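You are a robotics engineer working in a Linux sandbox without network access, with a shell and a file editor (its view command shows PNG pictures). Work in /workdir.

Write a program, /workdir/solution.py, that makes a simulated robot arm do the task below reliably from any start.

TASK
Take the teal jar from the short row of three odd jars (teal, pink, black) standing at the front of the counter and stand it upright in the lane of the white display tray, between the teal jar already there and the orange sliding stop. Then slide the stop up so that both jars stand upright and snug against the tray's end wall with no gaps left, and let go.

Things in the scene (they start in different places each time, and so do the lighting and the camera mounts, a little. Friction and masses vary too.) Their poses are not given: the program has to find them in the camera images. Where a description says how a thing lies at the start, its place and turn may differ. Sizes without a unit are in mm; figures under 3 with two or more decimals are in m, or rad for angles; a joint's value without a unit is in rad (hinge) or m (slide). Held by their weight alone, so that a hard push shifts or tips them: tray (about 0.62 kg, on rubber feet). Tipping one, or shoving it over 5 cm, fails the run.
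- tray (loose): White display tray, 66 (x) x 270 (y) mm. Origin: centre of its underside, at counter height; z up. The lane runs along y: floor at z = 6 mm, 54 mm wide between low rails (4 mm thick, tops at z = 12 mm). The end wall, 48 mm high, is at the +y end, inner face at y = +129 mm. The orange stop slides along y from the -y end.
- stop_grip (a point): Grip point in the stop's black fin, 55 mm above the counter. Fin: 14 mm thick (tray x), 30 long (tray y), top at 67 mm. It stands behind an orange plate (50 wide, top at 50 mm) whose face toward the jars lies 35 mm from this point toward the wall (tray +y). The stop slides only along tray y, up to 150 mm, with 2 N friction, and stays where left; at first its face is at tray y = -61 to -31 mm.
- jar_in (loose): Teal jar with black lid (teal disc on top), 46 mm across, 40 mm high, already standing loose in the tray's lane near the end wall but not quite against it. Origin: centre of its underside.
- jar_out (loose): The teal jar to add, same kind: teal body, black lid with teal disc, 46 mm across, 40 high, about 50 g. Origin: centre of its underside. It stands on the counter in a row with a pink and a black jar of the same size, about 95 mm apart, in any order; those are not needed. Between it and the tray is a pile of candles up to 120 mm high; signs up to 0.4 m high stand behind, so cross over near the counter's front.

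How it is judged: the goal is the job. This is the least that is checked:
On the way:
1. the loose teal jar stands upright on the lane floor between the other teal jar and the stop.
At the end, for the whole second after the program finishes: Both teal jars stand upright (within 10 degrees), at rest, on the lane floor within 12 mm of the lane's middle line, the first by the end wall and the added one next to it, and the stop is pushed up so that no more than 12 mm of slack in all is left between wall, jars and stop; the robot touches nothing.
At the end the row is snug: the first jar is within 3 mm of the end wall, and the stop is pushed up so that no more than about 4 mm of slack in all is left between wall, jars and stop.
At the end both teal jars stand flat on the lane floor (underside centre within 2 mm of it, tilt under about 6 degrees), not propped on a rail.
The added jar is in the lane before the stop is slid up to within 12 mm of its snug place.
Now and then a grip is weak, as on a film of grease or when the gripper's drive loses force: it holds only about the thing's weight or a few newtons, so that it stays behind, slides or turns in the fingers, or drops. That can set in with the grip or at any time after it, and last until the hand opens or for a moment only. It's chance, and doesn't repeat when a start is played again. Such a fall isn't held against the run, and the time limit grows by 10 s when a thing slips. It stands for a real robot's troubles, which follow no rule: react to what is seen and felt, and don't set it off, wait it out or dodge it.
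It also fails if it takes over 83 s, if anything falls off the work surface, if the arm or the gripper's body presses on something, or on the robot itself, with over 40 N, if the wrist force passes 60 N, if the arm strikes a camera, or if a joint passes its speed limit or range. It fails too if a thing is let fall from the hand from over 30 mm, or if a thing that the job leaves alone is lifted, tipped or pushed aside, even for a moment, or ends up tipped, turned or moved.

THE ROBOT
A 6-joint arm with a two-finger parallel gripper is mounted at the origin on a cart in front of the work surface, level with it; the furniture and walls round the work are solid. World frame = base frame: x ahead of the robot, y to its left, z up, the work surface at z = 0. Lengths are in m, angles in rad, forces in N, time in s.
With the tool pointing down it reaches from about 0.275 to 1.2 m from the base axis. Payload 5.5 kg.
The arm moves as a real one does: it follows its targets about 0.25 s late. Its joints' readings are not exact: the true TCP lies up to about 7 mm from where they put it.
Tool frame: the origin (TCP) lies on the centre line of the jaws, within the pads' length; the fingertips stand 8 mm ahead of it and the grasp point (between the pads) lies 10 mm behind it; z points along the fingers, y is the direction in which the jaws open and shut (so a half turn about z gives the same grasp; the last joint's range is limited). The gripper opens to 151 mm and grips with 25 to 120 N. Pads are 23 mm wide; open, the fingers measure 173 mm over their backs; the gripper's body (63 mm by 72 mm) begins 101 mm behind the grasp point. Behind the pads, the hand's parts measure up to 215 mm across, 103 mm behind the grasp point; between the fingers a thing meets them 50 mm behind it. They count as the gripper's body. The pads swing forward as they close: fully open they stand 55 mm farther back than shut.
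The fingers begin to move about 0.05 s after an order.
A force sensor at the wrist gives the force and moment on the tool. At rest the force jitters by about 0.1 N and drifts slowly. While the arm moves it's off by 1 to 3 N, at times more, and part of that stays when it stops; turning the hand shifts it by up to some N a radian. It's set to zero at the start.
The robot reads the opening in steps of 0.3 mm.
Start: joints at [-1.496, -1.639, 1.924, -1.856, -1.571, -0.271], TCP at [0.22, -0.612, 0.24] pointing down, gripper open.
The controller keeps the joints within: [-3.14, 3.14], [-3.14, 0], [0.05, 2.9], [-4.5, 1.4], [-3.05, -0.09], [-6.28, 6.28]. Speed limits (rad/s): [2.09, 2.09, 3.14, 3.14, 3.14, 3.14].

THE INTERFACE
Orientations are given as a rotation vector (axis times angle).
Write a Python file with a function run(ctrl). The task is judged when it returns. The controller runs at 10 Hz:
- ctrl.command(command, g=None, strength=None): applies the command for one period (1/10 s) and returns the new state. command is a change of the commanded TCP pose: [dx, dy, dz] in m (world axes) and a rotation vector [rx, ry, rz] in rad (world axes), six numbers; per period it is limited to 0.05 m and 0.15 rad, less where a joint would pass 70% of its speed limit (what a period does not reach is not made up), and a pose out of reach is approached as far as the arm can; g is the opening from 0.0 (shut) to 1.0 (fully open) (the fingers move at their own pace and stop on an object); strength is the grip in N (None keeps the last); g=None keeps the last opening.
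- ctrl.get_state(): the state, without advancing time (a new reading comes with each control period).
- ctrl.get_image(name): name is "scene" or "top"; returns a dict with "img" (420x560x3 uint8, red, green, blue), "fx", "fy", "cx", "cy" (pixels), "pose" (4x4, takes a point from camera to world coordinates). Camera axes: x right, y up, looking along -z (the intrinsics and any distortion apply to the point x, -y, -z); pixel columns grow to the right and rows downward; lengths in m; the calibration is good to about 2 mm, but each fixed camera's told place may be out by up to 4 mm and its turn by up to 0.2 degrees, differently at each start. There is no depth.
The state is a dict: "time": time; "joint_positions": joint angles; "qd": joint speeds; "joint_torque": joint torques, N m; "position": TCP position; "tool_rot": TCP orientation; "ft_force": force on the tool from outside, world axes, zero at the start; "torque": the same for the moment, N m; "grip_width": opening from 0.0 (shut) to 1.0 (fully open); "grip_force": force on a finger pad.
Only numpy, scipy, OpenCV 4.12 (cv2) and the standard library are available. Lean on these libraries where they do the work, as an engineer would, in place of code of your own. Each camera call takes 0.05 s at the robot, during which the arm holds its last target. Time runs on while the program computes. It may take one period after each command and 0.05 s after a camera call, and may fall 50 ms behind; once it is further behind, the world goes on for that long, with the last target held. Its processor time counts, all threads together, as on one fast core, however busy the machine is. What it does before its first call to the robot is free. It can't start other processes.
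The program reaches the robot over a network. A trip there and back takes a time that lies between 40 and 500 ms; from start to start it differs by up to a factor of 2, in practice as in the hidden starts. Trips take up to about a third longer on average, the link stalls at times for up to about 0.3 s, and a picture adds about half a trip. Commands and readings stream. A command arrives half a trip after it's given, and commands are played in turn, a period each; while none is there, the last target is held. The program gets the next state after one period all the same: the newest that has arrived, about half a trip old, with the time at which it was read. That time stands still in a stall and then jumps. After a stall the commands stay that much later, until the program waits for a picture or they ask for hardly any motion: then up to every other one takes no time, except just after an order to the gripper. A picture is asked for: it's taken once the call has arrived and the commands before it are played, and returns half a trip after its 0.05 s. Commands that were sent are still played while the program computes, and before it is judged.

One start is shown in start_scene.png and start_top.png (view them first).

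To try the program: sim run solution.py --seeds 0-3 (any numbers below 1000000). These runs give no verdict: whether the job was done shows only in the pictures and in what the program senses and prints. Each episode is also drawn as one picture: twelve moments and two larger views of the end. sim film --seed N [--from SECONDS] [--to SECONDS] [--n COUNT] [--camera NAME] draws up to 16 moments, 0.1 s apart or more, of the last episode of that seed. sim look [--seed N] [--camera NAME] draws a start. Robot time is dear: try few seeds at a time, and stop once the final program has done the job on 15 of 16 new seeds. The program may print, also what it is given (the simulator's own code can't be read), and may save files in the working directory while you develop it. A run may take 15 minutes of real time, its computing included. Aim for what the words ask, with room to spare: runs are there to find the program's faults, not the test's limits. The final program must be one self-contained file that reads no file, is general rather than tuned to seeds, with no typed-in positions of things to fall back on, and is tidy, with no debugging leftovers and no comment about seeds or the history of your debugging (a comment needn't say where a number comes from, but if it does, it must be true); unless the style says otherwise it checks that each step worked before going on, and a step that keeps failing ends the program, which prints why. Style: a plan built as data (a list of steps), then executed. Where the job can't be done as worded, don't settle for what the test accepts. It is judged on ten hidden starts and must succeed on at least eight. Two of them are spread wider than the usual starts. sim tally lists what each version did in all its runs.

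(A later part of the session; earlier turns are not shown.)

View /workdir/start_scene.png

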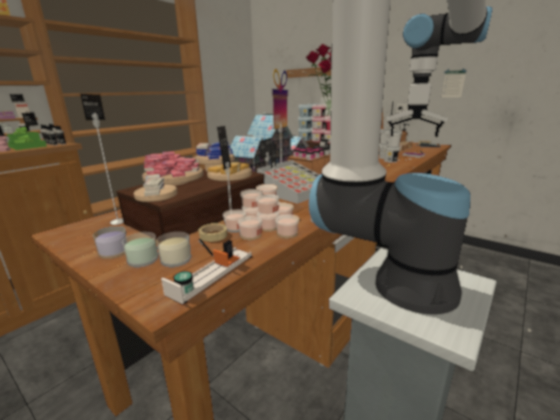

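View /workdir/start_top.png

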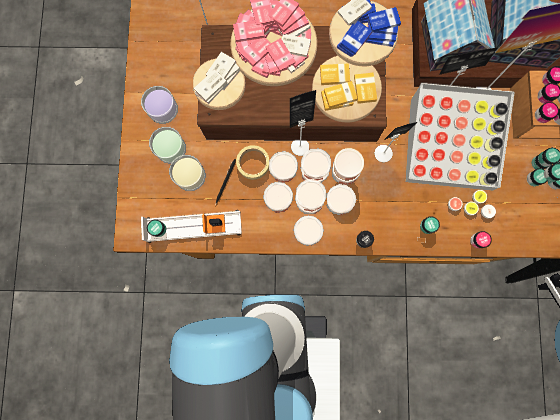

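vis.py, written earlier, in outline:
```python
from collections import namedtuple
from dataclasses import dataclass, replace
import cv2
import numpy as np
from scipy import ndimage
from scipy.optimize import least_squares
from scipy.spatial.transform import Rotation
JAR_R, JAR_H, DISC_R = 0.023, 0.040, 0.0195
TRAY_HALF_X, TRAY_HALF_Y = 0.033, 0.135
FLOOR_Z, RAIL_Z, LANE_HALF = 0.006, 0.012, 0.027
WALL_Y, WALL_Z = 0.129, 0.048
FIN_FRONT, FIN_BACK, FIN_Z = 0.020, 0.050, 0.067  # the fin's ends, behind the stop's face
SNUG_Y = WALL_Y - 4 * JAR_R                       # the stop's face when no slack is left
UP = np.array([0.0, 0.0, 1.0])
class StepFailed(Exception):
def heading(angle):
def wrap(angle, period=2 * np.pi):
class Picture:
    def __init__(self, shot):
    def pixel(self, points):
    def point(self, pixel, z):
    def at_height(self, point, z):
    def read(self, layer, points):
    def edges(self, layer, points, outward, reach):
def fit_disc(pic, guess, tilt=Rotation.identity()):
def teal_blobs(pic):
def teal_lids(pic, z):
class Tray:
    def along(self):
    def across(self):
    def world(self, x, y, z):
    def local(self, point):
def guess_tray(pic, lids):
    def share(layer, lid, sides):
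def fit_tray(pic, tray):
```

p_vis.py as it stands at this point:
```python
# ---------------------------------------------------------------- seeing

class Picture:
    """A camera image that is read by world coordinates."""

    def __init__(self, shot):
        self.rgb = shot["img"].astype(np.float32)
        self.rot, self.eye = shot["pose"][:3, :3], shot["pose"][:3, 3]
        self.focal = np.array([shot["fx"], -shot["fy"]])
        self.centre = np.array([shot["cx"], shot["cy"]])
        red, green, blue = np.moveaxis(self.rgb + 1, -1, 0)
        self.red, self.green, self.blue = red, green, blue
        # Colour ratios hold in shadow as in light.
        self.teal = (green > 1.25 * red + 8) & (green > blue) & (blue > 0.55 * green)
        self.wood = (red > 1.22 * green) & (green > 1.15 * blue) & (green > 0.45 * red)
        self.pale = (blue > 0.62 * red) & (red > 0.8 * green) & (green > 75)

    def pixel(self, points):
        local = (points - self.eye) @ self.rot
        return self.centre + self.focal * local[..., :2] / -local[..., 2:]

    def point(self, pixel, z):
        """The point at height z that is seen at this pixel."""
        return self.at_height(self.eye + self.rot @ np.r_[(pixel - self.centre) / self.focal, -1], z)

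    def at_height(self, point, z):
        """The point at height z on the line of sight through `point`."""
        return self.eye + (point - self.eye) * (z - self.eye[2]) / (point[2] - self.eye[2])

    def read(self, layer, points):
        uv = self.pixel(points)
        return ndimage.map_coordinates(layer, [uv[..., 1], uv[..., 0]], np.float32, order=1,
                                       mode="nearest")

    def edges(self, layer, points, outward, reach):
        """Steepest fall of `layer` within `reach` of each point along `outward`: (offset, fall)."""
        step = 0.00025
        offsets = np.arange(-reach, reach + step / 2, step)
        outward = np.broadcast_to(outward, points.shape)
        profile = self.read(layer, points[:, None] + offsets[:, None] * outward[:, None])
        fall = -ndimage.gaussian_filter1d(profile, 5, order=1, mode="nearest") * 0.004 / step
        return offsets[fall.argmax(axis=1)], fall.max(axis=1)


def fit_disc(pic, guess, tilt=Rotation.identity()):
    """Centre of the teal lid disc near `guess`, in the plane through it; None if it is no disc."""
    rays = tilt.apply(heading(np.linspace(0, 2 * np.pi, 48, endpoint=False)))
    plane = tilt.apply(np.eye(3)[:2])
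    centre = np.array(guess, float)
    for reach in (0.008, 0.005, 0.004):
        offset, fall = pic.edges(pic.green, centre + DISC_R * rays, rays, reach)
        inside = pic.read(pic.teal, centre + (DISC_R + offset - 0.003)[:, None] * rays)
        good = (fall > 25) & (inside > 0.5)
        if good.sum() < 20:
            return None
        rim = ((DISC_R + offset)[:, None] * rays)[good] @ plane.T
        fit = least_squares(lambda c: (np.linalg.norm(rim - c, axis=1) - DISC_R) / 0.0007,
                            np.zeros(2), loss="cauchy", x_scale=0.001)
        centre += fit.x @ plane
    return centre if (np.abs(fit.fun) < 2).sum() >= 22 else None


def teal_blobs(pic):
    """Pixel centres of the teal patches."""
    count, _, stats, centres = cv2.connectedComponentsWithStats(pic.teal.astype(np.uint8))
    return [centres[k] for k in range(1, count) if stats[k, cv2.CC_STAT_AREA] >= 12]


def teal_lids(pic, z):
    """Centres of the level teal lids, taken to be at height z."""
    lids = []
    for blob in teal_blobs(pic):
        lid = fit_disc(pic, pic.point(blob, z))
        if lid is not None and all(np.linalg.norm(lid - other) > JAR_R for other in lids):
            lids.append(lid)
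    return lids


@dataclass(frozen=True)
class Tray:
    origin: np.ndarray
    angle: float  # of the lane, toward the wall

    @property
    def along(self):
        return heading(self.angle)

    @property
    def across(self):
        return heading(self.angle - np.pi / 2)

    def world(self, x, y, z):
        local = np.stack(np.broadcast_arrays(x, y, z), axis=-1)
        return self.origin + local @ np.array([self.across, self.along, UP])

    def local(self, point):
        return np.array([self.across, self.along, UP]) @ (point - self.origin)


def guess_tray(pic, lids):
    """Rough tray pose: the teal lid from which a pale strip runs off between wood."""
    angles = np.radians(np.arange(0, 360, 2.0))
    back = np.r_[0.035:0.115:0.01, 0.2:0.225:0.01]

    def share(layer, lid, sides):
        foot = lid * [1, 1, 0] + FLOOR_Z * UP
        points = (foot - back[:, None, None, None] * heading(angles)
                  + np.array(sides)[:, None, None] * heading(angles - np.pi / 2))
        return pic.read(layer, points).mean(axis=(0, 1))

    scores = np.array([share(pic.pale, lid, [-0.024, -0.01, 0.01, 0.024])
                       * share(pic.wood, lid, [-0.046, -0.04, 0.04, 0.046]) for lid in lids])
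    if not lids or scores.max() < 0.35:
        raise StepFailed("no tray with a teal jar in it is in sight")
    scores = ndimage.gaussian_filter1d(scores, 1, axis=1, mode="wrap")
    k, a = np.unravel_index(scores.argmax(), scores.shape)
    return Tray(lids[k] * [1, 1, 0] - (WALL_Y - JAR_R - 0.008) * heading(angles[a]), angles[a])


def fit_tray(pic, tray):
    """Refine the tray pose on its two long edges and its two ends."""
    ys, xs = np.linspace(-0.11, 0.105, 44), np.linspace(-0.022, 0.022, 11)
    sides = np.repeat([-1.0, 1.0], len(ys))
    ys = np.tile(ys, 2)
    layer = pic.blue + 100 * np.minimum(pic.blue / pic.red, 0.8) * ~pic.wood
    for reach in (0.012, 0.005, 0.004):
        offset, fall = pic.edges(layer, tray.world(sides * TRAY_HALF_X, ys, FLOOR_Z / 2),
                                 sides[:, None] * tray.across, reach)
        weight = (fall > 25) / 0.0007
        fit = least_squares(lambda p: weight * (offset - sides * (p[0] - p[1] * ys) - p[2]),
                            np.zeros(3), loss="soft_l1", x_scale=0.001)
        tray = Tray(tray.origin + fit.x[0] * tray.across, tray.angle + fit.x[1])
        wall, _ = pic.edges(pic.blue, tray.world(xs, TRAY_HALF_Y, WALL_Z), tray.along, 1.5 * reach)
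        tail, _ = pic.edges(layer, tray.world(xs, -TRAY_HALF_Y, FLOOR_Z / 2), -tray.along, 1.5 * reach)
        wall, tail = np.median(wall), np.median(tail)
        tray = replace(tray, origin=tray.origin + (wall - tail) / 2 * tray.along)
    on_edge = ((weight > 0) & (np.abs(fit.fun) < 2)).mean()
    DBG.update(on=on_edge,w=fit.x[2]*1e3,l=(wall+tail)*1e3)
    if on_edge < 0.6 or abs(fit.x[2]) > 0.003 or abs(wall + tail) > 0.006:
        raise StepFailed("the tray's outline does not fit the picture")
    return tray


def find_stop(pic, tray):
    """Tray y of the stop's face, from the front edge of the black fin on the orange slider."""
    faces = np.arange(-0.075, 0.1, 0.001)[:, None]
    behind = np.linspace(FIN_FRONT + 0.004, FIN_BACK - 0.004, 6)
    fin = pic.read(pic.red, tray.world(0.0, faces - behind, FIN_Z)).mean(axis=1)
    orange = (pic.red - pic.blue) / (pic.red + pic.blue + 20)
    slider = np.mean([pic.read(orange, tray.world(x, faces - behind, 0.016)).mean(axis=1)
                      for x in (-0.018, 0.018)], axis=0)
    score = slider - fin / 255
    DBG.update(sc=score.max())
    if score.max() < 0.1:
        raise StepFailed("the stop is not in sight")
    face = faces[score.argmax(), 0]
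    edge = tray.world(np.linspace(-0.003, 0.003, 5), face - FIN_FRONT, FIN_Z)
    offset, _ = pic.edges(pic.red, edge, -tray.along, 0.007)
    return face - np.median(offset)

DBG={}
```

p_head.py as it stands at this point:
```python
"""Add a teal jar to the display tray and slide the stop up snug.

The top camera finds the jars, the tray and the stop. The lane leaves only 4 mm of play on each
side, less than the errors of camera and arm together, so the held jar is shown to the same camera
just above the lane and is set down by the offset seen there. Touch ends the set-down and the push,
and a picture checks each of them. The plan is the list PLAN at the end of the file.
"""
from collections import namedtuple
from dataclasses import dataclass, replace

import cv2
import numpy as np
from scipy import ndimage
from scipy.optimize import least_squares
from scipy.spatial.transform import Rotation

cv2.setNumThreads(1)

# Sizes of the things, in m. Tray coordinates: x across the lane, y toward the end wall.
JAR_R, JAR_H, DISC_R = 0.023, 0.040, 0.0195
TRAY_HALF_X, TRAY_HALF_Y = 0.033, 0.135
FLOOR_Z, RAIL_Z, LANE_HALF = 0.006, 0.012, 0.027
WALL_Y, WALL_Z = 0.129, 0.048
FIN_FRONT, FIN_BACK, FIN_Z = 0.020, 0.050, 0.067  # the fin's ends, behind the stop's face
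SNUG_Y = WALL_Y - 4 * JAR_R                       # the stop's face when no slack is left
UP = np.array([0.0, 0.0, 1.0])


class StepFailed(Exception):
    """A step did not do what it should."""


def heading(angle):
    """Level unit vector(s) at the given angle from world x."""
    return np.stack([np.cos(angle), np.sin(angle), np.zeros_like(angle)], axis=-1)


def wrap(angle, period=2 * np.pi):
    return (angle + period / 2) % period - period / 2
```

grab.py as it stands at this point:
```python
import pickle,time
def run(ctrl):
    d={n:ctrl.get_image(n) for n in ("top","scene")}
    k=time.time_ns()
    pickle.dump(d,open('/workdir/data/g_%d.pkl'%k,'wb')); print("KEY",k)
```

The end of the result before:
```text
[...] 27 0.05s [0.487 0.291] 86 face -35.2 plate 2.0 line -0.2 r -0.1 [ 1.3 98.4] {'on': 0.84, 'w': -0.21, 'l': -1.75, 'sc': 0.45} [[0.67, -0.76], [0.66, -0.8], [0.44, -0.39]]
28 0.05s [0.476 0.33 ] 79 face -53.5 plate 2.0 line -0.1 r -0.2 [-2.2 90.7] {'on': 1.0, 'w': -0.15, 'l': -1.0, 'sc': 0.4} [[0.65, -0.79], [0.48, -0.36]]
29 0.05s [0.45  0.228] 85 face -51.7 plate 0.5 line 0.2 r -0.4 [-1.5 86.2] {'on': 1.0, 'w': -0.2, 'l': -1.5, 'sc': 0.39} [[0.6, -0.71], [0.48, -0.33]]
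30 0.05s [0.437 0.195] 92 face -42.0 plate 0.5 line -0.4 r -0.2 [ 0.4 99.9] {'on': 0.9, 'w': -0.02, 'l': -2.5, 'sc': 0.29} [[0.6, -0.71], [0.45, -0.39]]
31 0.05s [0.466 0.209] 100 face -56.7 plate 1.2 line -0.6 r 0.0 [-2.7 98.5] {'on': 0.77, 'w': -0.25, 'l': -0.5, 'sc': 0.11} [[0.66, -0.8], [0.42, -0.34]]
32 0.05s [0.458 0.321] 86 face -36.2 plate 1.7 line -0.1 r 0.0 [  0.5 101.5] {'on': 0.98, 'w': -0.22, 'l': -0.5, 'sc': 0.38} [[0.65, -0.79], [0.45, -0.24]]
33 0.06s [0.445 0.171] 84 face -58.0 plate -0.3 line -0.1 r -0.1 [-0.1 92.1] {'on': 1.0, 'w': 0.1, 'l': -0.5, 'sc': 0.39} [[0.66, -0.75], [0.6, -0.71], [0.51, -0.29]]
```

```bash
cd /workdir; cat > t2.py <<'E'
from vis import *
import pickle
R=[]
for s in (15,21,31,13,18,16,20,23):
    d=pickle.load(open(f'data/s{s}.pkl','rb'))
    pic=Picture(d['top']);L=teal_lids(pic,.046);t=fit_tray(pic,guess_tray(pic,L))
    X,Y=np.meshgrid(np.arange(.045,-.045,-.0004),np.arange(.15,-.15,-.0004),indexing='ij')
    R.append(np.dstack([pic.read(pic.rgb[...,k],t.world(X,Y,.006)) for k in range(3)]))
cv2.imwrite('a.png',np.vstack([np.hstack(R[k:k+2]) for k in range(0,8,2)])[...,::-1])
E
python3 t2.py
```

View /workdir/a.png

```text
[ WARN:0@1.743] global loadsave.cpp:1063 imwrite_ Unsupported depth image for selected encoder is fallbacked to CV_8U.
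```

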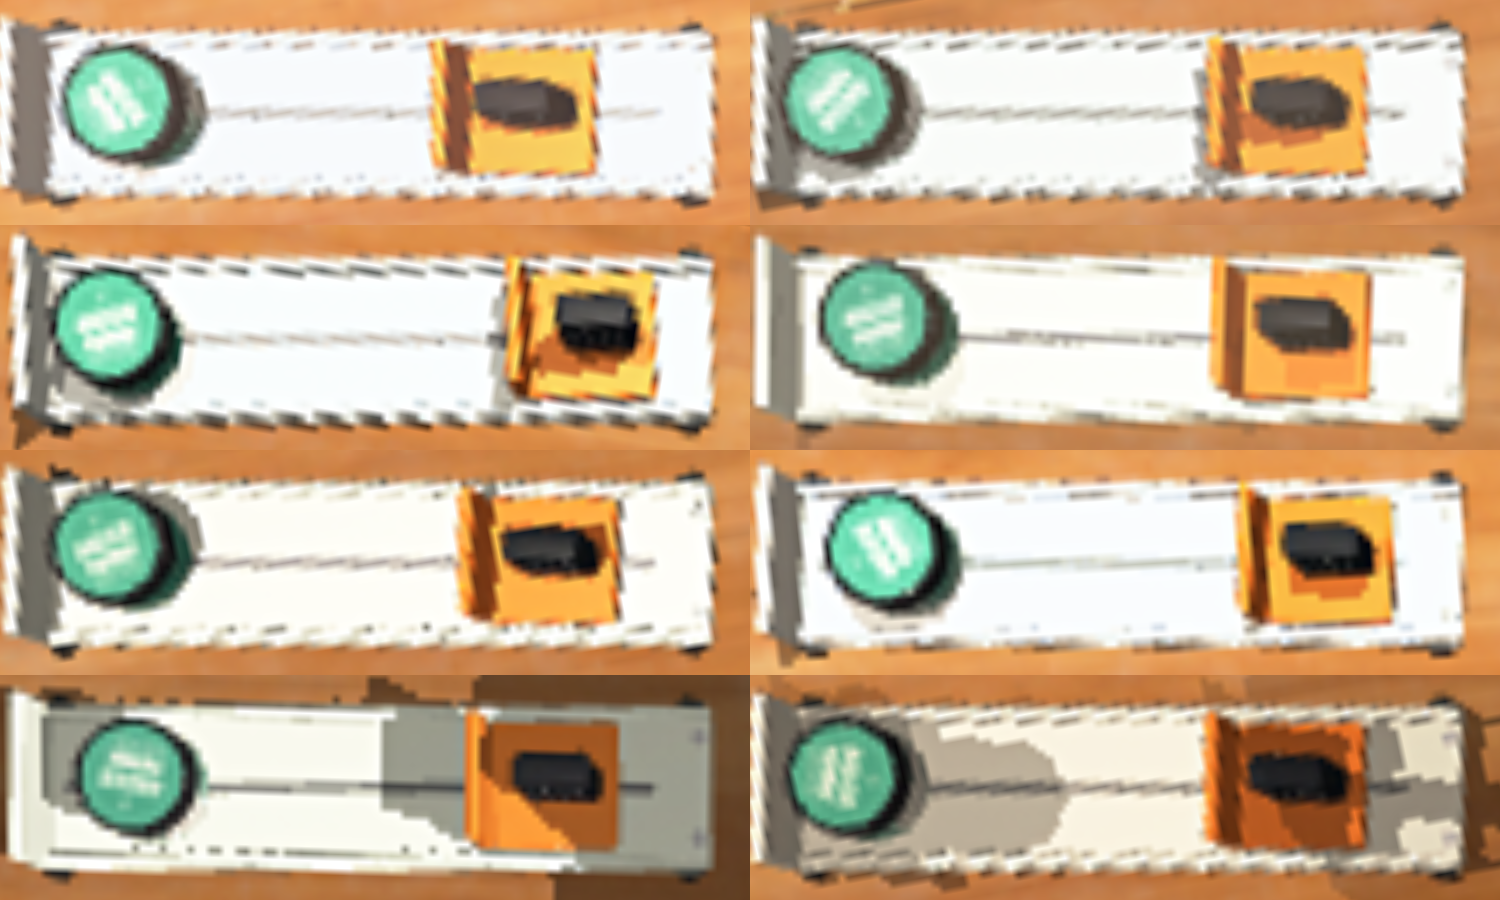

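```bash
cd /workdir; python3 - <<'E'
s=open('p_vis.py').read()
i=s.index('def find_stop')
s=s[:i]+'''def find_stop(pic, tray):
    """Tray y of the stop's face, from the front and back edges of the orange slider."""
    orange = (pic.red - pic.blue) / (pic.red + pic.blue + 20)
    xs = np.r_[-0.019:-0.0135:0.001, 0.014:0.0195:0.001]

    def level(ys, z):
        return pic.read(orange, tray.world(xs[:, None, None], ys, z)).mean(axis=(0, 2))

    faces = np.arange(-0.072, 0.1, 0.001)[:, None]
    score = (level(faces - np.linspace(0.005, SLIDER_LEN - 0.005, 12), SLIDER_Z)
             - level(faces + [0.003, 0.005], PLATE_Z) / 2
             - level(faces - SLIDER_LEN - [0.003, 0.005], SLIDER_Z) / 2)
    DBG.update(sc=score.max())
    if score.max() < 0.2:
        raise StepFailed("the stop is not in sight")
    face = faces[score.argmax(), 0]
    layer = pic.red - pic.blue
    front, _ = pic.edges(layer, tray.world(xs, face, PLATE_Z), tray.along, 0.006)
    back, _ = pic.edges(layer, tray.world(xs, face - SLIDER_LEN, SLIDER_Z), -tray.along, 0.006)
    DBG.update(sl=(np.median(front) + np.median(back))*1e3)
    return face + (np.median(front) - np.median(back)) / 2


def front_edge(pic):
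    """World x of the counter's front edge."""
    xs, ys = np.arange(0.2, 0.7, 0.002), np.arange(-0.6, 0.4, 0.005)
    grid = np.stack(np.broadcast_arrays(xs[:, None], ys, 0.0), axis=-1)
    share = pic.read(pic.wood, grid).mean(axis=1)
    return xs[np.argmax(share > 0.85 * share.max())]


def clearances(pic, centre, edge_x, angles, half_open):
    """For each jaw direction, the room between the open fingers round a jar and other things."""
    cell, half = 0.002, 70
    span = np.arange(-half, half + 1) * cell
    grid = np.stack(np.broadcast_arrays(span[:, None], span, 0.0), axis=-1)
    points = grid + [centre[0], centre[1], JAR_H]
    foot = pic.at_height(centre * [1, 1, 0], JAR_H) - [centre[0], centre[1], JAR_H]
    taken = pic.read(pic.wood, points) < 0.5
    taken &= points[..., 0] > edge_x + 0.003
    for own in (np.zeros(3), foot):
        taken &= np.linalg.norm(grid - own, axis=-1) > JAR_R + 0.004
    taken = ndimage.binary_opening(taken, np.ones((4, 4)))  # drops seams and stains in the wood
    room = ndimage.distance_transform_edt(~taken) * cell

    def least_room(reach):
        out = np.linspace(JAR_R, reach, 8)
        out = np.r_[-out, out][:, None, None, None]
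        side = np.array([-PAD_HALF, 0, PAD_HALF])[:, None, None]
        at = (out * heading(angles) + side * heading(angles + np.pi / 2)) / cell + half
        return ndimage.map_coordinates(room, [at[..., 0], at[..., 1]], order=1).min(axis=(0, 1))

    # The knuckles stand farther out than the fingers, but higher than most things.
    return np.minimum(least_room(half_open + FINGER), least_room(half_open + KNUCKLE) + 0.012)

DBG={}
'''
open('p_vis.py','w').write(s)
s=open('p_head.py').read()
s=s.replace('''FIN_FRONT, FIN_BACK, FIN_Z = 0.020, 0.050, 0.067  # the fin's ends, behind the stop's face
SNUG_Y = WALL_Y - 4 * JAR_R                       # the stop's face when no slack is left
''','''PLATE_Z, PLATE_THICK, SLIDER_LEN, SLIDER_Z = 0.050, 0.005, 0.056, 0.016
FIN_BEHIND = 0.035           # from the stop's face back to the middle of its fin
SNUG_Y = WALL_Y - 4 * JAR_R  # the stop's face when no slack is left

# Sizes of the hand.
STROKE, PAD_HALF = 0.151, 0.0115
FINGER, KNUCKLE = 0.011, 0.032  # how far these stand out beyond a pad's face

''')
open('p_head.py','w').write(s)
E
cat p_head.py p_vis.py > vis.py; cat > t.py <<'E'
from vis import *
import pickle,time
R=[]
for s in range(10,34):
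    d=pickle.load(open(f'data/s{s}.pkl','rb'));t0=time.process_time()
    pic=Picture(d['top']);L=teal_lids(pic,.040)
    t=fit_tray(pic,guess_tray(pic,L));f=find_stop(pic,t)
    j=[l for l in L if -.6<l[1]<0][0]
    e=front_edge(pic);A=np.radians(np.arange(0,180,5.));c=clearances(pic,j,e,A,.037)
    print(s,'%.2f face %.1f'%(time.process_time()-t0,f*1e3),{k:round(float(v),2) for k,v in DBG.items()},e.round(3),j[:2].round(3),c.argmax()*5,(c.max()*1e3).round(),(c[0]*1e3).round())
E
python3 t.py
```

```text
10 0.16 face -44.1 {'on': 0.99, 'w': -0.29, 'l': -0.75, 'sc': 0.48, 'sl': -0.12} 0.38 [ 0.54  -0.249] 170 34.0 29.0
11 0.13 face -44.3 {'on': 0.99, 'w': -0.19, 'l': -1.0, 'sc': 0.58, 'sl': -0.12} 0.374 [ 0.468 -0.358] 150 49.0 37.0
12 0.08 face -43.7 {'on': 0.97, 'w': -0.11, 'l': -1.25, 'sc': 0.49, 'sl': -0.62} 0.38 [ 0.457 -0.36 ] 165 64.0 64.0
13 0.07 face -43.2 {'on': 0.98, 'w': 0.05, 'l': -1.5, 'sc': 0.47, 'sl': 0.88} 0.382 [ 0.426 -0.206] 135 56.0 23.0
14 0.07 face -37.1 {'on': 0.95, 'w': -0.09, 'l': -0.75, 'sc': 0.49, 'sl': -0.37} 0.378 [ 0.516 -0.399] 55 25.0 12.0
15 0.08 face -33.9 {'on': 1.0, 'w': -0.16, 'l': -0.5, 'sc': 0.43, 'sl': 0.63} 0.378 [ 0.428 -0.18 ] 130 37.0 12.0
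16 0.08 face -52.4 {'on': 0.94, 'w': -0.03, 'l': -1.0, 'sc': 0.52, 'sl': -1.25} 0.378 [ 0.451 -0.312] 165 58.0 48.0
17 0.12 face -54.0 {'on': 0.85, 'w': -0.69, 'l': -1.5, 'sc': 0.49, 'sl': -0.5} 0.376 [ 0.447 -0.282] 170 69.0 65.0
18 0.12 face -42.8 {'on': 0.99, 'w': -0.21, 'l': -1.75, 'sc': 0.52, 'sl': 0.38} 0.38 [ 0.434 -0.207] 125 51.0 21.0
19 0.12 face -58.4 {'on': 1.0, 'w': -0.22, 'l': -1.5, 'sc': 0.5, 'sl': 0.75} 0.382 [ 0.464 -0.29 ] 15 58.0 50.0
20 0.13 face -41.9 {'on': 1.0, 'w': 0.13, 'l': 0.0, 'sc': 0.55, 'sl': 0.13} 0.378 [ 0.432 -0.392] 10 74.0 71.0
21 0.09 face -41.9 {'on': 0.95, 'w': -0.07, 'l': 0.25, 'sc': 0.46, 'sl': 0.13} 0.384 [ 0.457 -0.344] 100 47.0 6.0
22 0.10 face -55.1 {'on': 0.98, 'w': -0.05, 'l': -0.5, 'sc': 0.49, 'sl': 0.38} 0.38 [ 0.449 -0.331] 15 49.0 42.0
23 0.07 face -41.3 {'on': 1.0, 'w': -0.33, 'l': -0.5, 'sc': 0.55, 'sl': -0.87} 0.38 [ 0.54  -0.319] 60 44.0 12.0
24 0.09 face -47.2 {'on': 0.99, 'w': -0.6, 'l': -0.5, 'sc': 0.55, 'sl': -1.12} 0.376 [ 0.446 -0.223] 85 28.0 23.0
25 0.14 face -56.5 {'on': 0.98, 'w': -0.08, 'l': -2.0, 'sc': 0.47, 'sl': 0.0} 0.376 [ 0.461 -0.324] 15 45.0 40.0
26 0.10 face -54.0 {'on': 1.0, 'w': -0.48, 'l': -0.5, 'sc': 0.48, 'sl': -0.25} 0.376 [ 0.484 -0.323] 20 46.0 37.0
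27 0.11 face -34.2 {'on': 0.84, 'w': -0.21, 'l': -1.5, 'sc': 0.56, 'sl': -0.12} 0.382 [ 0.441 -0.396] 145 50.0 32.0
28 0.10 face -51.1 {'on': 1.0, 'w': -0.15, 'l': -1.0, 'sc': 0.57, 'sl': -0.25} 0.38 [ 0.483 -0.365] 55 61.0 39.0
29 0.09 face -51.3 {'on': 1.0, 'w': -0.21, 'l': -1.5, 'sc': 0.58, 'sl': 0.13} 0.378 [ 0.485 -0.327] 145 41.0 32.0
30 0.09 face -42.8 {'on': 0.9, 'w': -0.02, 'l': -2.5, 'sc': 0.51, 'sl': -1.37} 0.376 [ 0.446 -0.39 ] 115 41.0 5.0
31 0.09 face -56.1 {'on': 0.77, 'w': -0.26, 'l': -0.5, 'sc': 0.42, 'sl': 0.38} 0.384 [ 0.423 -0.343] 145 50.0 32.0
32 0.09 face -35.2 {'on': 0.98, 'w': -0.22, 'l': -0.5, 'sc': 0.56, 'sl': 0.38} 0.38 [ 0.447 -0.241] 10 38.0 30.0
33 0.10 face -59.0 {'on': 1.0, 'w': 0.11, 'l': -0.5, 'sc': 0.58, 'sl': 1.0} 0.38 [ 0.507 -0.288] 115 45.0 33.0
```

```bash
cd /workdir; cat > p_arm.py <<'E'
# ---------------------------------------------------------------- moving

def hand_pose(jaw_angle, lean=0.0):
    """Tool pointing down, jaws along `jaw_angle`, then leant about the jaws' axis."""
    jaws = heading(jaw_angle)
    down = Rotation.from_matrix(np.column_stack([np.cross(jaws, -UP), jaws, -UP]))
    return Rotation.from_rotvec(lean * jaws) * down


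class Arm:
    """Keeps the commanded pose and streams smooth moves to the controller."""

    PERIOD = 0.1
    TURN_SPEED = 1.0

    def __init__(self, ctrl):
        self.ctrl = ctrl
        self.state = ctrl.get_state()
        self.pos = np.array(self.state["position"])
        self.rot = Rotation.from_rotvec(self.state["tool_rot"])

    @property
    def width(self):
        return self.state["grip_width"] * STROKE

    def nearest_jaws(self, angle):
        """Of the two jaw angles that give the same grasp, the nearer."""
        x, y, _ = self.rot.apply([0, 1, 0])
        now = np.arctan2(y, x)
        return now + wrap(angle - now, np.pi)

    def send(self, pos=None, rot=None, **grip):
        pos = self.pos if pos is None else pos
        rot = self.rot if rot is None else rot
        self.state = self.ctrl.command(np.r_[pos - self.pos, (rot * self.rot.inv()).as_rotvec()], **grip)
        self.pos, self.rot = pos, rot

    def move(self, points, rot=None, speed=0.25, guard=None):
        """Go through the points with eased start and end, turning to `rot` on the way."""
        path = np.vstack([self.pos, points])
        marks = np.r_[0, np.cumsum(np.linalg.norm(np.diff(path, axis=0), axis=1) + 1e-9)]
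        start = self.rot
        turn = np.zeros(3) if rot is None else (rot * start.inv()).as_rotvec()
        count = int(max(marks[-1] / speed, np.linalg.norm(turn) / self.TURN_SPEED) / self.PERIOD) + 1
        pace = np.convolve(np.ones(count), np.ones(4))
        for done in np.cumsum(pace) / pace.sum():
            pos = np.array([np.interp(done * marks[-1], marks, axis) for axis in path.T])
            self.send(pos, Rotation.from_rotvec(done * turn) * start)
            if guard:
                guard()

    def settle(self, guard=None):
        """Wait until the arm is read at rest on its target."""
        for _ in range(25):
            off = np.linalg.norm(self.state["position"] - self.pos)
            if off < 0.001 and np.abs(self.state["qd"]).max() < 0.015:
                return
            self.send()
            if guard:
                guard()
        raise StepFailed(f"the arm stays {off * 1000:.0f} mm off its target")

    def picture(self, name="top"):
        return Picture(self.ctrl.get_image(name))

E
cat > p_log.py <<'E'

_run=run
def run(ctrl):
    import pickle,time
    log={'s':[],'i':[]}
    class C:
        def get_state(s): return ctrl.get_state()
        def command(s,c,**k):
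            r=ctrl.command(c,**k);log['s'].append((np.array(c),k,r));return r
        def get_image(s,n):
            r=ctrl.get_image(n);log['i'].append((n,len(log['s']),r));return r
    try:_run(C())
    finally:
        k=time.time_ns();pickle.dump(log,open('/workdir/data/g_%d.pkl'%k,'wb'));print('KEY',k)
E
cat > p_x.py <<'E'
def run(ctrl):
    a=Arm(ctrl);T=lambda m:print(m,a.state['time'],(a.state['position']-a.pos).round(4),a.state['ft_force'].round(1),round(a.width,4))
    pic=a.picture();L=teal_lids(pic,.040)
    t=fit_tray(pic,guess_tray(pic,L));f=find_stop(pic,t)
    j=[l for l in L if -.6<l[1]<0][0]
    e=front_edge(pic);A=np.radians(np.arange(0,180,5.));c=clearances(pic,j,e,A,.037)
    jaw=a.nearest_jaws(A[c.argmax()]);P=lambda p,z:np.r_[p[:2],z]
    a.send(g=.074/STROKE,strength=40)
    a.move(P(j,.13),hand_pose(jaw));T('over')
    a.move(P(j,.07),speed=.15);a.settle();T('hover');a.picture();a.picture('scene')
    a.move(P(j,.022),speed=.1);a.settle();T('down')
    a.send(g=0)
    for _ in range(15):a.send()
    T('grip')
    a.move(P(j,.11),speed=.12)
    sp=t.world(0,.02,0);jaw=a.nearest_jaws(t.angle+np.pi/2);sg=np.sign(heading(jaw)@-t.across)
    a.move([[e+.055,j[1],.11],[e+.055,.05,.11],P(sp,.11)],hand_pose(jaw),speed=.2);a.settle();T('tray');a.picture();a.picture('scene')
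    for lean in (28,35,42):
        a.move(P(sp,.09),hand_pose(jaw,sg*np.radians(lean)));a.settle();T('lean');pic=a.picture();a.picture('scene')
        tilt=Rotation.from_rotvec(-t.across*np.radians(lean));g=a.pos+tilt.apply([0,0,.018])
        d=fit_disc(pic,g,tilt);print(lean,None if d is None else ((t.local(d)-t.local(g))*1e3).round(1))
        if d is not None: off=(d-g)@t.across
    sp=sp-off*t.across
    a.move(P(sp,.07),hand_pose(jaw));a.move(P(sp,.045),speed=.1);a.settle();f0=a.state['ft_force']
    while a.pos[2]>.015 and (a.state['ft_force']-f0)[2]<4: a.send(a.pos-.0007*UP)
    for _ in range(10):a.send()
    T('touch');print(a.pos)
    a.send(g=.07/STROKE)
    for _ in range(10):a.send()
    a.move([P(sp,.12),[.38,-.05,.2]]);a.settle();pic=a.picture();a.picture('scene')
    t=fit_tray(pic,t);f=find_stop(pic,t);print(f,[(t.local(l)*1e3).round(1) for l in teal_lids(pic,.046)])
    a.send(g=.032/STROKE)
    a.move([t.world(-off,f-.035,.12)]);a.move([t.world(-off,f-.035,.04)],speed=.1);a.settle();T('fin');f0=a.state['ft_force']
    a.move(t.world(-off,SNUG_Y-.0165-.015,.04),speed=.05)
    while t.local(a.pos)[1]<SNUG_Y-.0165+.008: a.send(a.pos+.0005*t.along)
    for _ in range(10):a.send()
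    T('push');a.picture('scene')
    a.move([a.pos-.008*t.along],speed=.05);a.move([P(a.pos,.12),[.38,-.05,.2]]);a.settle();pic=a.picture();a.picture('scene')
    t2=fit_tray(pic,t);f=find_stop(pic,t2);print(t.local(t2.origin),f,[(t2.local(l)*1e3).round(1) for l in teal_lids(pic,.046)])
E
cat > go.sh <<'E'
#!/bin/bash
# go.sh file seeds
sim run $1 --seeds $2 > o.txt; grep -v KEY o.txt; python3 - <<'F'
import re,os
t=open('o.txt').read()
for b in re.split(r'(?m)^seed ',t)[1:]:
    k=re.search(r'KEY (\d+)',b)
    if k: os.rename(f'data/g_{k[1]}.pkl',f'data/r{b.split(":")[0]}.pkl')
F
E
chmod +x go.sh; cat p_head.py p_vis.py p_arm.py p_x.py p_log.py > x.py; ./go.sh x.py 12-13
```

```text
seed 12: stopped at 18.25 s: the program stopped with an error, or used up its computing time (18.25 s)
  peaks (forces smoothed over 0.04 s; joint_speed as a share of its limit): {'wrist_N': 10.25, 'joint_speed': 0.28}
  printed:
    Traceback (most recent call last):
      File "/workdir/x.py", line 362, in run
        try:_run(C())
            ~~~~^^^^^
      File "/workdir/x.py", line 334, in run
        sp=sp-off*t.across
              ^^^
    UnboundLocalError: cannot access local variable 'off' where it is not associated with a value
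    over 2.075 [-0.0347 -0.0383  0.0164] [2.3 0.5 1. ] 0.074
    hover 3.575 [-0.      0.      0.0005] [-0.8  0.4  0.1] 0.074
    down 5.4833 [-0.      0.      0.0004] [-0.7  0.1  0.2] 0.074
    grip 7.025 [ 0.     -0.      0.0001] [-0.7  0.   0.5] 0.0458
    tray 12.3833 [-0.     -0.0007  0.    ] [-0.6 -0.2 -0.3] -0.0
    lean 14.425 [-0.0001 -0.      0.    ] [-0.6  0.2  0.2] -0.0
    28 None
    lean 16.0083 [-0.0001  0.     -0.    ] [-0.8  0.3 -0.1] 0.0
    35 None
    lean 17.675 [-0.  0. -0.] [-0.6 -0.1  0. ] 0.0
    42 None
seed 13: stopped at 25.28 s: the force at the wrist passed 60 N (25.28 s, 0.09 s of it while the program computed)
  peaks (forces smoothed over 0.04 s; joint_speed as a share of its limit): {'wrist_N': 60.09, 'joint_speed': 0.33}
  printed:
    over 2.5917 [-0.0335 -0.0692  0.0187] [ 0.5 -0.1  1.4] 0.074
    hover 4.0917 [-0.     -0.      0.0005] [0.5 0.5 0.1] 0.074
    down 6.2417 [-0.     -0.      0.0004] [0.4 0.9 0.5] 0.074
    grip 7.875 [ 0.0004 -0.0004  0.0004] [0.1 0.9 6.4] 0.0441
    tray 12.6667 [-0.0001 -0.0006 -0.    ] [ 0.6  0.1 -0.6] 0.0441
    lean 15.075 [-0.0001 -0.0001 -0.    ] [ 0.   0.4 -0.3] 0.0441
    28 [-0.6 -1.   0.5]
    lean 16.95 [-0.0001 -0.     -0.0001] [ 1.1  0.5 -0.5] 0.0441
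    35 [-0.5 -0.4  0.3]
    lean 18.8333 [-0.0001 -0.     -0.0001] [ 0.4  0.3 -0.8] 0.0441
    42 [-0.6  0.3 -0.3]
seed 12 drawn, picture: /workdir/pics/film_30_12.png
seed 13 drawn, picture: /workdir/pics/film_30_13.png
2 run
```

```bash
cd /workdir; cat > lg.py <<'E'
import pickle,sys,numpy as np
np.set_printoptions(suppress=True,linewidth=200)
L=pickle.load(open(f'data/r{sys.argv[1]}.pkl','rb'));t0,t1=map(float,sys.argv[2:4])
for c,k,s in L['s']:
    if t0<=s['time']<=t1: print('%.2f'%s['time'],(c[:3]*1e3).round(1),(s['position']*1e3).round(1),s['ft_force'].round(1),'w%.1f f%.1f'%(s['grip_width']*151,s['grip_force']),k or '')
E
python3 lg.py 12 5.4 10; python3 lg.py 13 6.2 9.5; python3 -c "
import pickle,cv2,numpy as np
L=pickle.load(open('data/r13.pkl','rb'))
T=[r['img'] for n,k,r in L['i'] if n=='top'];S=[r['img'] for n,k,r in L['i'] if n=='scene']
z=lambda i:cv2.resize(i,None,fx=2.5,fy=2.5,interpolation=cv2.INTER_CUBIC)
cv2.imwrite('a.png',np.vstack([np.hstack([z(T[1][150:290,290:450])]+[z(t[150:290,100:260]) for t in T[3:6]]),np.hstack([z(s[170:310,140:300]) for s in S[1:5]])])[...,::-1])"
```

View /workdir/pics/film_30_12.png

View /workdir/pics/film_30_13.png

View /workdir/a.png

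```text
5.48 [0. 0. 0.] [ 457.2 -359.9   22.4] [-0.7  0.1  0.2] w74.0 f0.0 
5.58 [0. 0. 0.] [ 457.2 -359.9   22.2] [-0.5  0.1  0. ] w74.0 f0.0 {'g': 0}
5.68 [0. 0. 0.] [ 457.2 -359.9   22.1] [-0.4  0.1 -0.2] w72.6 f0.0 
5.78 [0. 0. 0.] [ 457.2 -359.9   22. ] [-0.4  0.2  0. ] w57.0 f0.0 
5.87 [0. 0. 0.] [ 457.3 -360.    22.1] [-6.7  7.3 31.9] w44.4 f36.8 
5.98 [0. 0. 0.] [ 457.5 -360.4   22.4] [-0.7  0.1  5.2] w44.1 f41.7 
6.08 [0. 0. 0.] [ 457.5 -360.3   22.4] [-0.5 -0.3  4.1] w44.1 f41.7 
6.18 [0. 0. 0.] [ 457.3 -360.1   22.1] [-0.9  0.2  0.6] w45.5 f4.1 
6.28 [0. 0. 0.] [ 457.3 -360.    22. ] [-0.8 -0.   0.4] w45.8 f2.6 
6.38 [0. 0. 0.] [ 457.3 -360.    22.1] [-0.7 -0.1  0.4] w45.8 f2.6 
6.48 [0. 0. 0.] [ 457.3 -360.    22. ] [-0.5 -0.1  0.5] w45.8 f2.6 
6.58 [0. 0. 0.] [ 457.3 -360.    22. ] [-0.6 -0.1  0.4] w45.8 f2.6 
6.68 [0. 0. 0.] [ 457.3 -360.    22. ] [-0.7 -0.   0.3] w45.8 f2.6 
6.78 [0. 0. 0.] [ 457.3 -360.    22. ] [-0.6 -0.1  0.5] w45.8 f2.6 
6.88 [0. 0. 0.] [ 457.3 -360.    22. ] [-0.6 -0.1  0.3] w45.8 f2.6 
6.98 [0. 0. 0.] [ 457.3 -360.    22. ] [-0.7 -0.1  0.4] w45.8 f2.6 
7.03 [0. 0. 0.] [ 457.3 -360.    22.1] [-0.7  0.   0.5] w45.8 f2.6 
7.18 [0.  0.  2.7] [ 457.3 -360.    22. ] [-0.6 -0.   0.5] w45.8 f2.6 
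7.28 [0.  0.  5.5] [ 457.3 -360.    22. ] [-0.6 -0.   0.4] w45.8 f2.6 
7.38 [0.  0.  8.2] [ 457.2 -359.9   22.1] [-0.6  0.   0. ] w45.8 f2.5 
7.48 [ 0.  0. 11.] [ 457.2 -359.9   23.2] [-0.5 -0.  -0.2] w45.8 f2.4 
7.58 [ 0.  0. 11.] [ 457.2 -359.8   26. ] [-0.2 -0.1  0.1] w45.8 f2.2 
7.68 [ 0.  0. 11.] [ 457.2 -359.8   31.1] [-0.4 -0.2 -1.1] w45.8 f1.9 
7.78 [ 0.  0. 11.] [ 457.2 -359.9   38.5] [ 0.1  0.4 -0.2] w45.5 f2.5 
7.88 [ 0.  0. 11.] [ 457.3 -360.    47.7] [ 0.2  0.3 -0.8] w45.3 f2.5 
7.98 [0.  0.  8.2] [ 457.3 -360.1   57.8] [-0.9  0.2 -0.1] w23.7 f0.0 
8.08 [0.  0.  5.5] [ 457.4 -360.2   68.4] [-1.5  0.5 -0.8] w0.8 f0.0 
8.16 [0.  0.  2.8] [ 457.4 -360.2   76.5] [-1.2  0.4 -0.7] w0.0 f0.0 
8.28 [-4.9  0.   0. ] [ 457.5 -360.2   89. ] [-0.2 -0.9  0.3] w0.0 f0.0 
8.38 [-9.8  0.   0. ] [ 457.4 -360.2   96.6] [-0.4 -0.6 -0.1] w0.0 f0.0 
8.47 [-7.5  7.3  0. ] [ 457.2 -360.2  102.7] [-0.3  0.8  0.1] w-0.0 f0.0 
8.57 [ 0.  19.7  0. ] [ 455.7 -360.2  106.1] [ 0.   0.3 -0.1] w-0.0 f0.0 
8.68 [ 0.  19.7  0. ] [ 450.3 -359.8  108.4] [-0.9  0.  -0.1] w-0.0 f0.0 
8.78 [ 0.  19.7  0. ] [ 444.3 -356.6  109.3] [-1.2 -1.2  0.3] w-0.0 f0.0 
8.88 [ 0.  19.7  0. ] [ 440.2 -348.5  109.7] [-1.  -1.2  0.1] w0.0 f0.0 
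8.97 [ 0.  19.7  0. ] [ 437.8 -334.8  110.1] [-0.3 -0.3 -0.1] w0.0 f0.0 
9.07 [ 0.  19.7  0. ] [ 436.7 -319.5  110.2] [1.3 0.5 0.5] w0.0 f0.0 
9.18 [ 0.  19.7  0. ] [ 436.1 -298.2  110.3] [ 0.3 -1.6  0.1] w0.0 f0.0 
9.28 [ 0.  19.7  0. ] [ 435.9 -280.8  110.3] [-0.4  0.7 -0.1] w0.0 f0.0 
9.38 [ 0.  19.7  0. ] [ 435.9 -259.8  110.3] [-0.7  0.3 -1.6] w0.0 f0.0 
9.48 [ 0.  19.7  0. ] [ 435.9 -240.2  110.3] [0.4 0.9 1.2] w-0.0 f0.0 
9.57 [ 0.  19.7  0. ] [ 435.9 -222.3  110.3] [ 0.9 -0.3 -0.1] w-0.0 f0.0 
9.67 [ 0.  19.7  0. ] [ 435.9 -204.2  110.3] [-0.1  0.2  0.3] w0.0 f0.0 
9.77 [ 0.  19.7  0. ] [ 435.9 -184.6  110.2] [-0.2 -0.2 -0.8] w0.0 f0.0 
9.88 [ 0.  19.7  0. ] [ 435.9 -163.3  110.2] [-0.7 -0.7  0.6] w0.0 f0.0 
9.98 [ 0.  19.7  0. ] [ 436.  -142.   110.2] [-1.   0.1  0.5] w0.0 f0.0 
6.24 [0. 0. 0.] [ 426.4 -206.5   22.4] [0.4 0.9 0.5] w74.0 f0.0 
6.37 [0. 0. 0.] [ 426.4 -206.5   22.2] [0.4 0.8 0.6] w74.0 f0.0 {'g': 0}
6.47 [0. 0. 0.] [ 426.4 -206.5   22.1] [0.4 0.9 0.4] w74.0 f0.0 
6.58 [0. 0. 0.] [ 426.4 -206.5   22. ] [0.4 0.9 0.5] w69.0 f0.0 
6.68 [0. 0. 0.] [ 426.4 -206.5   22. ] [0.4 0.7 0.4] w53.1 f0.0 
6.77 [0. 0. 0.] [ 426.8 -206.9   22.4] [-0.   1.3  6. ] w44.1 f41.5 
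6.78 [0. 0. 0.] [ 426.8 -206.9   22.4] [0.  0.8 5.2] w44.1 f41.3 
6.97 [0. 0. 0.] [ 426.8 -206.9   22.4] [-0.   0.9  6.3] w44.1 f41.4 
7.08 [0. 0. 0.] [ 426.8 -206.9   22.4] [0.  1.  6.4] w44.1 f41.4 
7.17 [0. 0. 0.] [ 426.8 -206.9   22.4] [-0.   0.9  6.4] w44.1 f41.4 
7.28 [0. 0. 0.] [ 426.8 -206.9   22.4] [0.  0.9 6.3] w44.1 f41.4 
7.38 [0. 0. 0.] [ 426.8 -206.9   22.4] [-0.   0.9  6.5] w44.1 f41.4 
7.48 [0. 0. 0.] [ 426.8 -206.9   22.4] [0.1 0.9 6.3] w44.1 f41.4 
7.58 [0. 0. 0.] [ 426.8 -206.8   22.4] [0.1 0.9 6.3] w44.1 f41.4 
7.66 [0. 0. 0.] [ 426.8 -206.9   22.4] [0.1 0.8 6.4] w44.1 f41.4 
7.78 [0. 0. 0.] [ 426.8 -206.9   22.4] [0.1 0.8 6.4] w44.1 f41.4 
7.88 [0. 0. 0.] [ 426.8 -206.9   22.4] [0.1 0.9 6.4] w44.1 f41.4 
7.98 [0.  0.  2.7] [ 426.8 -206.9   22.4] [-0.   0.9  6.3] w44.1 f41.4 
8.07 [0.  0.  5.5] [ 426.8 -206.8   22.4] [0.  0.9 6.3] w44.1 f41.4 
8.14 [0.  0.  8.2] [ 426.8 -206.9   22.4] [0.1 0.8 6.3] w44.1 f41.4 
8.28 [ 0.  0. 11.] [ 426.5 -206.6   22.6] [-0.2  1.1 -0.6] w44.1 f41.0 
8.36 [ 0.  0. 11.] [ 426.3 -206.4   23.7] [ 0.2  1.3 -1. ] w44.1 f41.0 
8.46 [ 0.  0. 11.] [ 426.3 -206.4   27. ] [ 1.2  1.  -1. ] w44.1 f41.0 
8.58 [ 0.  0. 11.] [ 426.3 -206.4   34.5] [ 0.6  0.6 -1.6] w44.1 f41.0 
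8.68 [ 0.  0. 11.] [ 426.4 -206.5   42.2] [ 1.2  0.4 -0.5] w44.1 f41.0 
8.77 [0.  0.  8.2] [ 426.5 -206.6   51. ] [ 0.5  0.1 -0.5] w44.1 f41.0 
8.88 [0.  0.  5.5] [ 426.6 -206.6   62.2] [-0.1 -0.1 -0.7] w44.1 f41.0 
8.98 [0.  0.  2.8] [ 426.6 -206.7   73.7] [-1.   0.4 -0.9] w44.1 f41.0 
9.07 [4.9 0.  0. ] [ 426.7 -206.7   83.3] [ 0.8  0.7 -0.1] w44.1 f41.0 
9.18 [5.6 4.2 0. ] [ 426.7 -206.7   93.3] [ 0.2  0.6 -0.3] w44.1 f41.0 
9.28 [ 0.  14.8  0. ] [ 426.6 -206.7  100.3] [-0.3 -0.  -0.2] w44.1 f41.0 
9.38 [ 0.  19.7  0. ] [ 427.3 -206.6  104.7] [-0.3  0.4 -0.8] w44.1 f41.0 
9.47 [ 0.  19.7  0. ] [ 429.8 -206.   107.4] [ 0.6  0.1 -0.3] w44.1 f41.0
```

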